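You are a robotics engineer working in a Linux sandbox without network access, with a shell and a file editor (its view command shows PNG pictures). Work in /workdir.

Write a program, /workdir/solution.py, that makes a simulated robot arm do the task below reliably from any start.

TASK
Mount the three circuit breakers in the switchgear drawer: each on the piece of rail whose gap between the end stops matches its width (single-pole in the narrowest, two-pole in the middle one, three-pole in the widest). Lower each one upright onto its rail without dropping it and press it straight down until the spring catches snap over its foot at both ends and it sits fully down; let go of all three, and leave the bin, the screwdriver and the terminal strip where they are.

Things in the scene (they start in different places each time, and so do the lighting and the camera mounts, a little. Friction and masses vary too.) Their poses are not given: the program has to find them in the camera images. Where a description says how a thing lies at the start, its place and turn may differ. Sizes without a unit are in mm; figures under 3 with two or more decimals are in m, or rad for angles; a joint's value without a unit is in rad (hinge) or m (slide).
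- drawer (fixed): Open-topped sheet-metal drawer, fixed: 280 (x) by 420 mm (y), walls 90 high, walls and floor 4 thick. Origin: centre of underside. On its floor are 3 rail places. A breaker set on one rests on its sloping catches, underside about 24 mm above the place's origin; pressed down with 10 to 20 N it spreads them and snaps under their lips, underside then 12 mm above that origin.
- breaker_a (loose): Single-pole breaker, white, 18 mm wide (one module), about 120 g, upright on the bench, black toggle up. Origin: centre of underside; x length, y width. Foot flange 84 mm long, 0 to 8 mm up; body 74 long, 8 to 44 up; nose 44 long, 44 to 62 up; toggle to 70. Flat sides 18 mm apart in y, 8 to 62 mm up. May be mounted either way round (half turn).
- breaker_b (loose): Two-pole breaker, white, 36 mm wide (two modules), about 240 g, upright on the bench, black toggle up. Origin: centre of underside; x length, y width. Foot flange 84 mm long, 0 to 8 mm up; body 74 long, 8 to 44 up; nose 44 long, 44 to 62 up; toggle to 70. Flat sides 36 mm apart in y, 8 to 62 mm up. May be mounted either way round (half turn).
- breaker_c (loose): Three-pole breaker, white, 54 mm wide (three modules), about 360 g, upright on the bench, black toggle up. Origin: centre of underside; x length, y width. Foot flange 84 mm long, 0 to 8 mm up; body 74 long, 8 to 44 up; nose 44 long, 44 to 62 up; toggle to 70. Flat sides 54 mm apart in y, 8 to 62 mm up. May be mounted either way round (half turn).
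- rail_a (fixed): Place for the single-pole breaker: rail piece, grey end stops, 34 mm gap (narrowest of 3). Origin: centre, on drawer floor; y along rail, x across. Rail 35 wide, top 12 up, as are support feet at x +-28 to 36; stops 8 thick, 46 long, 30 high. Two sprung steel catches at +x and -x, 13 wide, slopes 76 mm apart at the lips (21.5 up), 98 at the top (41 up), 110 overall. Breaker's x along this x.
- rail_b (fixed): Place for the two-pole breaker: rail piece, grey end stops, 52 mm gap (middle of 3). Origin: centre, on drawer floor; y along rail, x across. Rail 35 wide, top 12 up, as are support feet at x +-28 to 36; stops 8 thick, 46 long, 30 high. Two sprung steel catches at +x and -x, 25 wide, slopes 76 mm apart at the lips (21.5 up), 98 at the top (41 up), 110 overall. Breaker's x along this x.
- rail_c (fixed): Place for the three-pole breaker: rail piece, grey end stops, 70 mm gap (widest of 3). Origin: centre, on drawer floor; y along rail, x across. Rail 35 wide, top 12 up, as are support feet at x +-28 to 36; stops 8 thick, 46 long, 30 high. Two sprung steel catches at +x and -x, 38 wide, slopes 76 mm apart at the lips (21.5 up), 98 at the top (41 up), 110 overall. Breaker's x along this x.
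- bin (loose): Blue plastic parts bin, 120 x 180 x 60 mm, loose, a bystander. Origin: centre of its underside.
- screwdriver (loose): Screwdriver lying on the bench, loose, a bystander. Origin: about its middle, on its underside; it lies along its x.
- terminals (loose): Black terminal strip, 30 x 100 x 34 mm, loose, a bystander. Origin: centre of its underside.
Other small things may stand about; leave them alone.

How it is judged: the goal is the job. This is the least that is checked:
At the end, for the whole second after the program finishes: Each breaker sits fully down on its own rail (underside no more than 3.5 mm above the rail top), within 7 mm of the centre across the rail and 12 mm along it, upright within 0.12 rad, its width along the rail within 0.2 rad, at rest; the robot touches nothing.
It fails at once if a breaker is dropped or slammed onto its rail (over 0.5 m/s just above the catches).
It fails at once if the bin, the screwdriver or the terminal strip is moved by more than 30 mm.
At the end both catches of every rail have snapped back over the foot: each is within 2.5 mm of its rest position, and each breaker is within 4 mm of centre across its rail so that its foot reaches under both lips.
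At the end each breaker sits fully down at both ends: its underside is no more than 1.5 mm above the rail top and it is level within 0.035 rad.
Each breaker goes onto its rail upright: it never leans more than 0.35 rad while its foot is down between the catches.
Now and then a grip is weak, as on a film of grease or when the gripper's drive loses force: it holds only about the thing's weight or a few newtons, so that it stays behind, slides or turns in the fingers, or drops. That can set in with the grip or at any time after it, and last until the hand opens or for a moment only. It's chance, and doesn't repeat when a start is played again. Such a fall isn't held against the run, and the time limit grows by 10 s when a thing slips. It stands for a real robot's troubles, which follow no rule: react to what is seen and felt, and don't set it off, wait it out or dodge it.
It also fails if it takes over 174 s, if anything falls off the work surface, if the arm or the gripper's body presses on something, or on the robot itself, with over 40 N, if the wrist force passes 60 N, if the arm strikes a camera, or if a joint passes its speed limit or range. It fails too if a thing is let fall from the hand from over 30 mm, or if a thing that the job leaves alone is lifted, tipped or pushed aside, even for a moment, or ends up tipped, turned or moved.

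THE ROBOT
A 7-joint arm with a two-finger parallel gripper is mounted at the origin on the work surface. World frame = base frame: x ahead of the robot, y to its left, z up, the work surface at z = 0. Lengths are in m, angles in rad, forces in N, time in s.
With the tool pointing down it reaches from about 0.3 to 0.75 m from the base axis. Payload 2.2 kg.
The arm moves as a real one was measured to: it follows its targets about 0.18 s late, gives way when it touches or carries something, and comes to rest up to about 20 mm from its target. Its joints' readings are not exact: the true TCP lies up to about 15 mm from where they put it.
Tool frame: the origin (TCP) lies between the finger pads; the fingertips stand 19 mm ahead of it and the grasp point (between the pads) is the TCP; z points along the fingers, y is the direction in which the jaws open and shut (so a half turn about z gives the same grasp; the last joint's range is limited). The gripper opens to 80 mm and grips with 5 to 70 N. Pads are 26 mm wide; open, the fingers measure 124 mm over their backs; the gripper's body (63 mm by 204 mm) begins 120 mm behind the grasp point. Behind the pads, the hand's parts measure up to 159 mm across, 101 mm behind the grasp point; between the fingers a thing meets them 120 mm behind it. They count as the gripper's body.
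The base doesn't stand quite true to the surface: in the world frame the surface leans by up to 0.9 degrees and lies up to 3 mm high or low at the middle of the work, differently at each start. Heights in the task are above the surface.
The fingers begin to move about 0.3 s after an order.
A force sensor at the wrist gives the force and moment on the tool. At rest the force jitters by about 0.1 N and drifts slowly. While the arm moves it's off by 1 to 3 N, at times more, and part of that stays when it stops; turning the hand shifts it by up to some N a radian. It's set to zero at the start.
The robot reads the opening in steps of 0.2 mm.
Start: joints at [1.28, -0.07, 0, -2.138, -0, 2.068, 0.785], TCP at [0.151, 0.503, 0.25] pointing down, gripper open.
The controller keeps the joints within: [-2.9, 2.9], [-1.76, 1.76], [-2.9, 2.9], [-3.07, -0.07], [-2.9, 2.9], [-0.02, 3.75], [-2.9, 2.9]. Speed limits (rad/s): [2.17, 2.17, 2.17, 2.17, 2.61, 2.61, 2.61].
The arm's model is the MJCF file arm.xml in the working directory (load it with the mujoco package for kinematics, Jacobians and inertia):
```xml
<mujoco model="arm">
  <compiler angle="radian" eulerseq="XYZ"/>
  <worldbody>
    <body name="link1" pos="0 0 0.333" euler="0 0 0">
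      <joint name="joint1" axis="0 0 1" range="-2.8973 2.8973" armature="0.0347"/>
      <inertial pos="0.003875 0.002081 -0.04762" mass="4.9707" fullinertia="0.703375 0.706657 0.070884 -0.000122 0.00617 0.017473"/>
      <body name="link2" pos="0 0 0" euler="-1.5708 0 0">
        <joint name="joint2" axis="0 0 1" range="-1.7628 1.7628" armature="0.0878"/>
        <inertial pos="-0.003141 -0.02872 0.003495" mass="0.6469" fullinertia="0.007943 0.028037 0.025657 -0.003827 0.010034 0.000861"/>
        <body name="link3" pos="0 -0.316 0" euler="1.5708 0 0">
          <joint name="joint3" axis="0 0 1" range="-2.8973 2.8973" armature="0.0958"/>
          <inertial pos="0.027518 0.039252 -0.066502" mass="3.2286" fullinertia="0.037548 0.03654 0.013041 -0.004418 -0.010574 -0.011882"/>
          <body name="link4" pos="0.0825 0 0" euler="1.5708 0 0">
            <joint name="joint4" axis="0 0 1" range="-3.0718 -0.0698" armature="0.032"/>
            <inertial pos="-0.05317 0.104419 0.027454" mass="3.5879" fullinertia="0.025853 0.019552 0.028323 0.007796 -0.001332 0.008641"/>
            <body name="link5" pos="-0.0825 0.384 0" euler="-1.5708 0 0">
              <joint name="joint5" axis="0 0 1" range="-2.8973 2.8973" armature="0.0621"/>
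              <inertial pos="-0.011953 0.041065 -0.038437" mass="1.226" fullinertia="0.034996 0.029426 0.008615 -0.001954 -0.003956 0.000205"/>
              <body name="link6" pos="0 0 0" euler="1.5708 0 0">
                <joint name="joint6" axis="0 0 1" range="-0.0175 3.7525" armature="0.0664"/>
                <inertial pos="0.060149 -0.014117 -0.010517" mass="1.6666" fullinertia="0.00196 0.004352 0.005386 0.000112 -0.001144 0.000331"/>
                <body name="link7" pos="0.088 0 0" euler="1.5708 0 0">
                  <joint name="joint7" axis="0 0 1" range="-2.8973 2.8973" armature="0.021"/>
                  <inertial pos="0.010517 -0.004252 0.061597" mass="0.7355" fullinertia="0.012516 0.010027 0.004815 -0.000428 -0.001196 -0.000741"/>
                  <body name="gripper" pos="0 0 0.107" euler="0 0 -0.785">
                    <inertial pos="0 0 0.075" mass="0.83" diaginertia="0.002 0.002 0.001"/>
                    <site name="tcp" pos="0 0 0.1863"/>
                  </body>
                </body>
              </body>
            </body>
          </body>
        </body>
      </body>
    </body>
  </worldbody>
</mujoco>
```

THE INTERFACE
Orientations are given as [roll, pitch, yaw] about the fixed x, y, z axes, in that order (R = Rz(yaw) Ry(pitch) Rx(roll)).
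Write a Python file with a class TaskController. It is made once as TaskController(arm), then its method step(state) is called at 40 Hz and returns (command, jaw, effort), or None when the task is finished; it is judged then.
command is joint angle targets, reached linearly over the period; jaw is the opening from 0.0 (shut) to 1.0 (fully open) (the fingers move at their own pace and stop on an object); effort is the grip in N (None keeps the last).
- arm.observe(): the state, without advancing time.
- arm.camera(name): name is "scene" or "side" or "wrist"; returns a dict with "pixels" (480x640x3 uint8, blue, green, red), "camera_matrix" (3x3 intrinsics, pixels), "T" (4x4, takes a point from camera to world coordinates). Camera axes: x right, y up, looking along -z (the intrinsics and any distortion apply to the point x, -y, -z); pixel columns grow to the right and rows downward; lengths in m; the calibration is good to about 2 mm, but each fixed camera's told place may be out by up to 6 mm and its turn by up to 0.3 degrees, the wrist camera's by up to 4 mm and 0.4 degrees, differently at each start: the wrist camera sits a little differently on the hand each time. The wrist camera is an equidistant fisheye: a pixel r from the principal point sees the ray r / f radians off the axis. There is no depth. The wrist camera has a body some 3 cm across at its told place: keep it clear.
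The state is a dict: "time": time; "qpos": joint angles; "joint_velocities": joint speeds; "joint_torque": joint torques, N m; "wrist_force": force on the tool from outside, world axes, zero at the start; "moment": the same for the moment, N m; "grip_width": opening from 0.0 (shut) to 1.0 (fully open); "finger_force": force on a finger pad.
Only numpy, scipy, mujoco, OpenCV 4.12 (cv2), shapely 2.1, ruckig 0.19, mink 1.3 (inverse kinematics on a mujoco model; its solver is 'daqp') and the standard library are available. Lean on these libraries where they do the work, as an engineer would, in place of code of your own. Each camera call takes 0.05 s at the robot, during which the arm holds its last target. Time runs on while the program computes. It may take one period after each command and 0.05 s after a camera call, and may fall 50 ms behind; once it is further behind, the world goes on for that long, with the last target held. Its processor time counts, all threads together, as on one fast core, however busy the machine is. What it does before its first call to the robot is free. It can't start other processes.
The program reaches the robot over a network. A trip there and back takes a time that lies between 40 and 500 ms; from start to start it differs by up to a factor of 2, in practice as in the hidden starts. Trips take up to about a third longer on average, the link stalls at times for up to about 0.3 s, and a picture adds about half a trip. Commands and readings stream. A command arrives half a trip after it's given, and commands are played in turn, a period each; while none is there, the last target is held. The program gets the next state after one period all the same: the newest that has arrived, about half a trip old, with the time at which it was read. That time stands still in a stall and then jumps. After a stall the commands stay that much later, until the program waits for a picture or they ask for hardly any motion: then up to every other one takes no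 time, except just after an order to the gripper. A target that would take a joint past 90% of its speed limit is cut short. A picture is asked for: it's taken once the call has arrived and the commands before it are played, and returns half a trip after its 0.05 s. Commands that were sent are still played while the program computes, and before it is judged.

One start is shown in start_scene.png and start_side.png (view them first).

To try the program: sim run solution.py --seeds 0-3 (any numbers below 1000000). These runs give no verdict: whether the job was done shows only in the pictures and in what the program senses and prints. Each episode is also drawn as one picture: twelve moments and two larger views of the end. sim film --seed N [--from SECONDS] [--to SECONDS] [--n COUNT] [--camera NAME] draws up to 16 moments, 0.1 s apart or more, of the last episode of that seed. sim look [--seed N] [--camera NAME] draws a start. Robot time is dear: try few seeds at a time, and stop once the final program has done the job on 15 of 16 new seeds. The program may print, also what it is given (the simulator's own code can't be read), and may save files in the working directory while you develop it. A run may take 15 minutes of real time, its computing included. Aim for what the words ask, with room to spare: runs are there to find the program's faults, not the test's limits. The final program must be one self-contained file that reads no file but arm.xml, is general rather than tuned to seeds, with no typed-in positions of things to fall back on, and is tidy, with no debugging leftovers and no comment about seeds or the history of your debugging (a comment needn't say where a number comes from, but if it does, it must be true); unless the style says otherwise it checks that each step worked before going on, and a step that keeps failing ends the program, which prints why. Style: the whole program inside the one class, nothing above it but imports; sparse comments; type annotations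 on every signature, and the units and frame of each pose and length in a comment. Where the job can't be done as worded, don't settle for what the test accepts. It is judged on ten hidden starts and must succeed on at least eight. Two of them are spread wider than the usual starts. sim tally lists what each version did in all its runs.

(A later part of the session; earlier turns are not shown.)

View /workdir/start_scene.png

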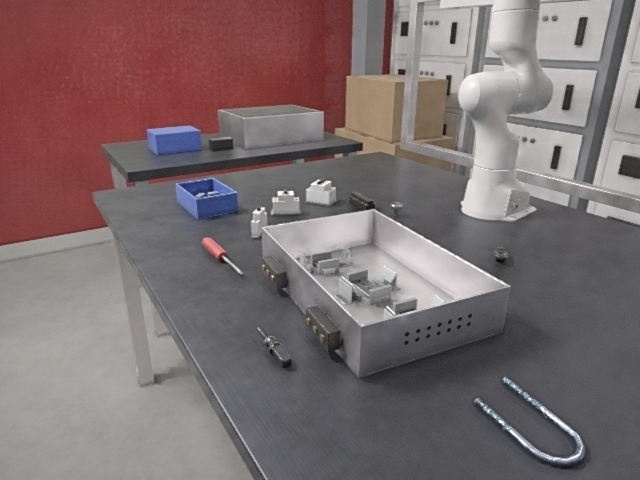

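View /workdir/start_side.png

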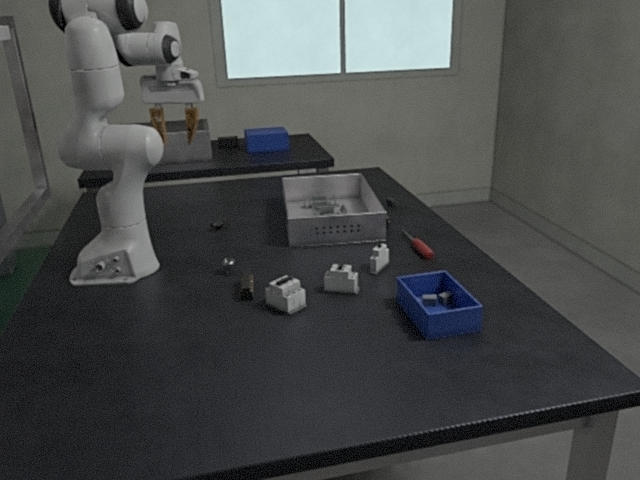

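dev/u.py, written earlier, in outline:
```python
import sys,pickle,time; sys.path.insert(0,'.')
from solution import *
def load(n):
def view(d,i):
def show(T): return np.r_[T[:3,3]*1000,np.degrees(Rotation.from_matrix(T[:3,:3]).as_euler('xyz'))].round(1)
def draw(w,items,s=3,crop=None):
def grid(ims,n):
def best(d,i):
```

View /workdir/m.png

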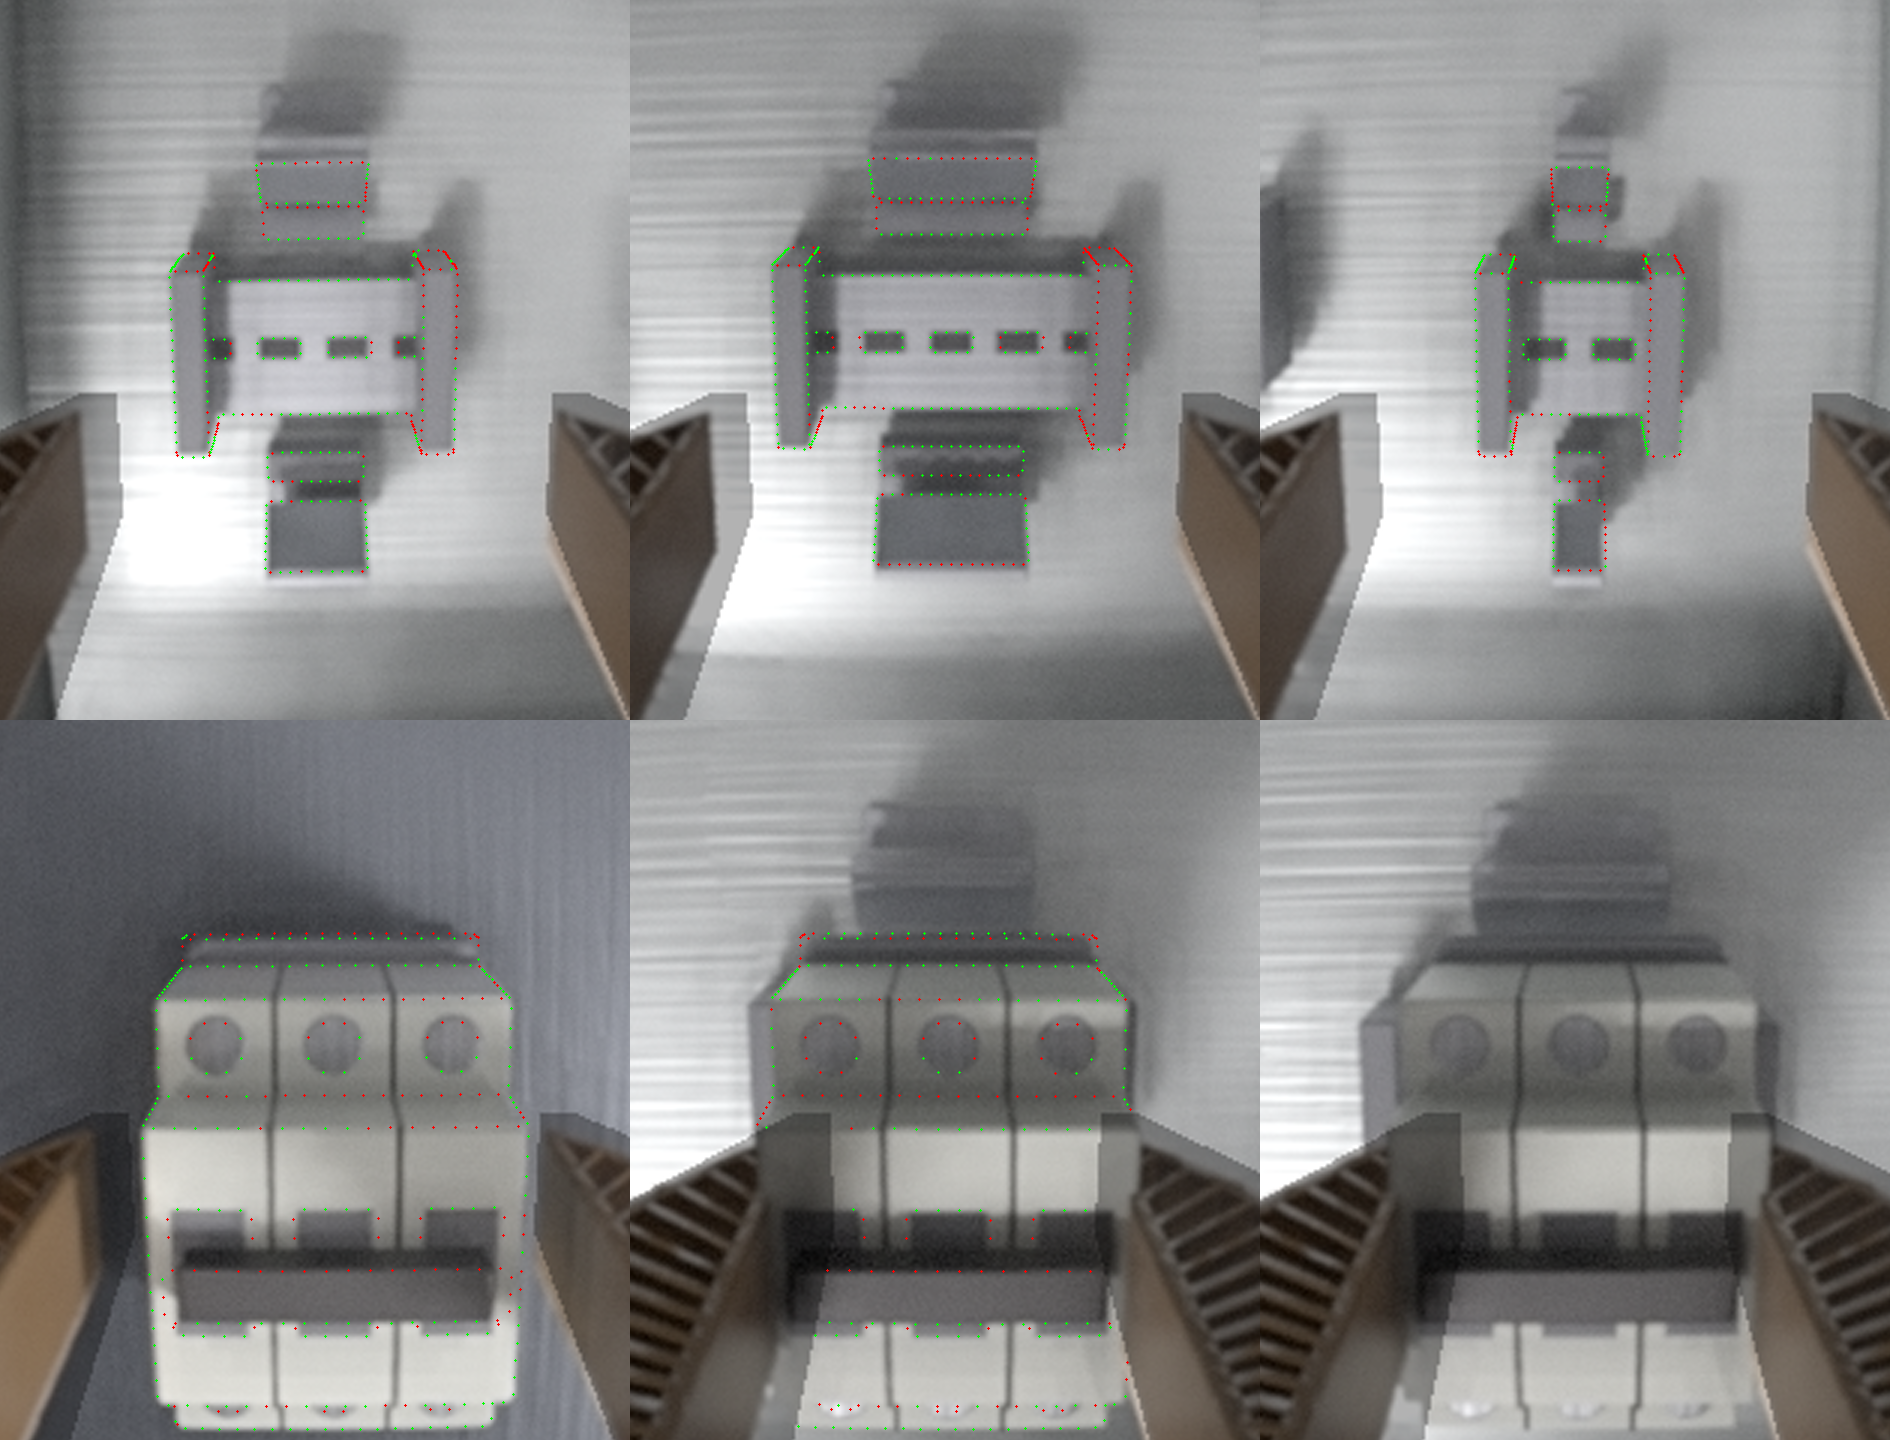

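```bash
cd /workdir; cat > dev/tune.py <<'EOF'
import sys; sys.path.insert(0,'dev')
from u import *
d=load(4)
def bm(kind,p):
    half=500*c.WIDTHS[kind]
    right=[(37,8),(37,44),(22,44),(22,62)]
    e=c.prism(right+[(-x,z) for x,z in reversed(right)],-half,half)
    e+=c.prism([(-42,0),(42,0),(42,8),(-42,8)],p['f']-half,half-p['f'])
    ty=half-p['ty%d'%kind]
    e+=c.prism([(-p['tx'],62),(p['tx'],62),(p['tx'],70),(-p['tx'],70)],-ty,ty)
    for y in np.arange(9-half,half,18):
        e+=c.rectangle(-p['rx'],p['rx'],y-p['ry'],y+p['ry'],p['rz'],-1)
        for x in(-p['sx'],p['sx']):
            r=p['sr']/np.cos(np.pi/8)
            e+=c.outline([(x+r*np.cos(a),y+r*np.sin(a),p['sz']) for a in np.arange(8)*np.pi/4],-1)
    b=[[(-x,-y,z0),(x,y,z1)] for x,y,z0,z1 in((42,half-p['f'],0,8),(37,half,8,44),(22,half,8,62),(p['tx'],ty,8,70))]
    return c.edge_model(e,b,2.)
S=[(view(d,f[0]),'ABC'.index(f[1]),f[4]) for f in d['fits'] if f[1] in 'ABC' and f[0]>5]
p=dict(f=.5,ty0=4,ty1=4,ty2=5,tx=4,rx=10,ry=5,rz=62,sx=29.5,sr=4.5,sz=44.5)
def sc(p):
    M=[bm(k,p) for k in range(3)];t=0
    for w,k,T in S:
        e=c.match_edges(w,M[k],T,2);t+=np.mean(e.weights*np.exp(-e.offsets**2))
    return t/len(S)
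for it in range(3):
    for k in p:
        p[k]=max((p[k]+x for x in(-1,-.5,-.25,0,.25,.5,1)),key=lambda x:sc({**p,k:x}))
    M=[bm(k,p) for k in range(3)]
    S=[(w,k,c.fit(w,M[k],T,(.005,)*3+(.003,.003,.05))[1]) for w,k,T in S];print(round(sc(p),3),p)
for i,j,k in((10,11,2),(17,18,1),(24,25,0)):
    T=[f[4] for f in d['fits'] if f[0]==i-1][0];h=np.linalg.inv(d['views'][i-1]['tool'])@T
    for n in(i-2,i-1,i,j):
        w=view(d,n);s,T=c.fit(w,M[k],w.tool@h,(.005,.005,.005,.02,.1,.02),(8,6,4,3,2,2));print(n,round(s,2),show(c.DOWN@np.linalg.inv(w.tool)@T))
    w=view(d,j+1);s,T=c.fit(w,M[k],[f[4] for f in d['fits'] if f[0]==j+1][0],(.005,.005,.005,.02,.1,.02));print(' seat',round(s,2),show(np.linalg.inv(d['rails'][k])@T))
grid([draw(view(d,i),best(d,i),3,(210,420,130,370)) for i in (12,19,26,14,21,23)],3)
EOF
python dev/tune.py
```

View /workdir/m.png

```text
0.585 {'f': 1.0, 'ty0': 3.5, 'ty1': 4.25, 'ty2': 4.75, 'tx': 4, 'rx': 10, 'ry': 5.5, 'rz': 62.25, 'sx': 30.0, 'sr': 4.5, 'sz': 43.5}
0.595 {'f': 1.0, 'ty0': 3.75, 'ty1': 4.25, 'ty2': 4.75, 'tx': 4, 'rx': 10, 'ry': 5.5, 'rz': 62.25, 'sx': 29.0, 'sr': 3.5, 'sz': 42.5}
0.599 {'f': 1.0, 'ty0': 3.75, 'ty1': 4.25, 'ty2': 4.75, 'tx': 4, 'rx': 10, 'ry': 5.5, 'rz': 62.25, 'sx': 28.0, 'sr': 2.5, 'sz': 41.5}
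8 0.61 [ -1.9   2.7 -46.9  -0.4   0.    0.2]
9 0.54 [ -2.    3.2 -47.8  -0.   -0.4  -0. ]
10 0.49 [ -1.9   3.3 -48.1   0.   -0.6  -0.1]
11 0.48 [ -2.3   3.6 -43.8   0.6  -0.2   0.3]
 seat 0.56 [-0.6 -2.4 12.7  0.4  0.1  0.2]
15 0.62 [ -2.2   3.1 -48.5  -0.2   0.8   0.1]
16 0.55 [ -1.9   2.8 -48.4  -0.3   0.5   0.2]
17 0.57 [ -1.9   3.  -48.5  -0.2   0.6   0. ]
18 0.44 [ -1.6   3.1 -47.8  -0.1   0.4   0.2]
 seat 0.54 [-0.2 -3.4 11.2  0.2  0.2  0. ]
22 0.63 [ -1.9   2.9 -49.   -0.4  -0.6  -0.4]
23 0.54 [ -2.1   3.5 -49.7   0.   -1.   -0.4]
24 0.52 [ -2.    3.3 -49.5  -0.2  -1.   -0.3]
25 0.54 [ -2.9   3.8 -49.3   0.4   0.2  -0.4]
 seat 0.63 [-0.2 -2.6 12.6  1.   0.3  1.6]
```

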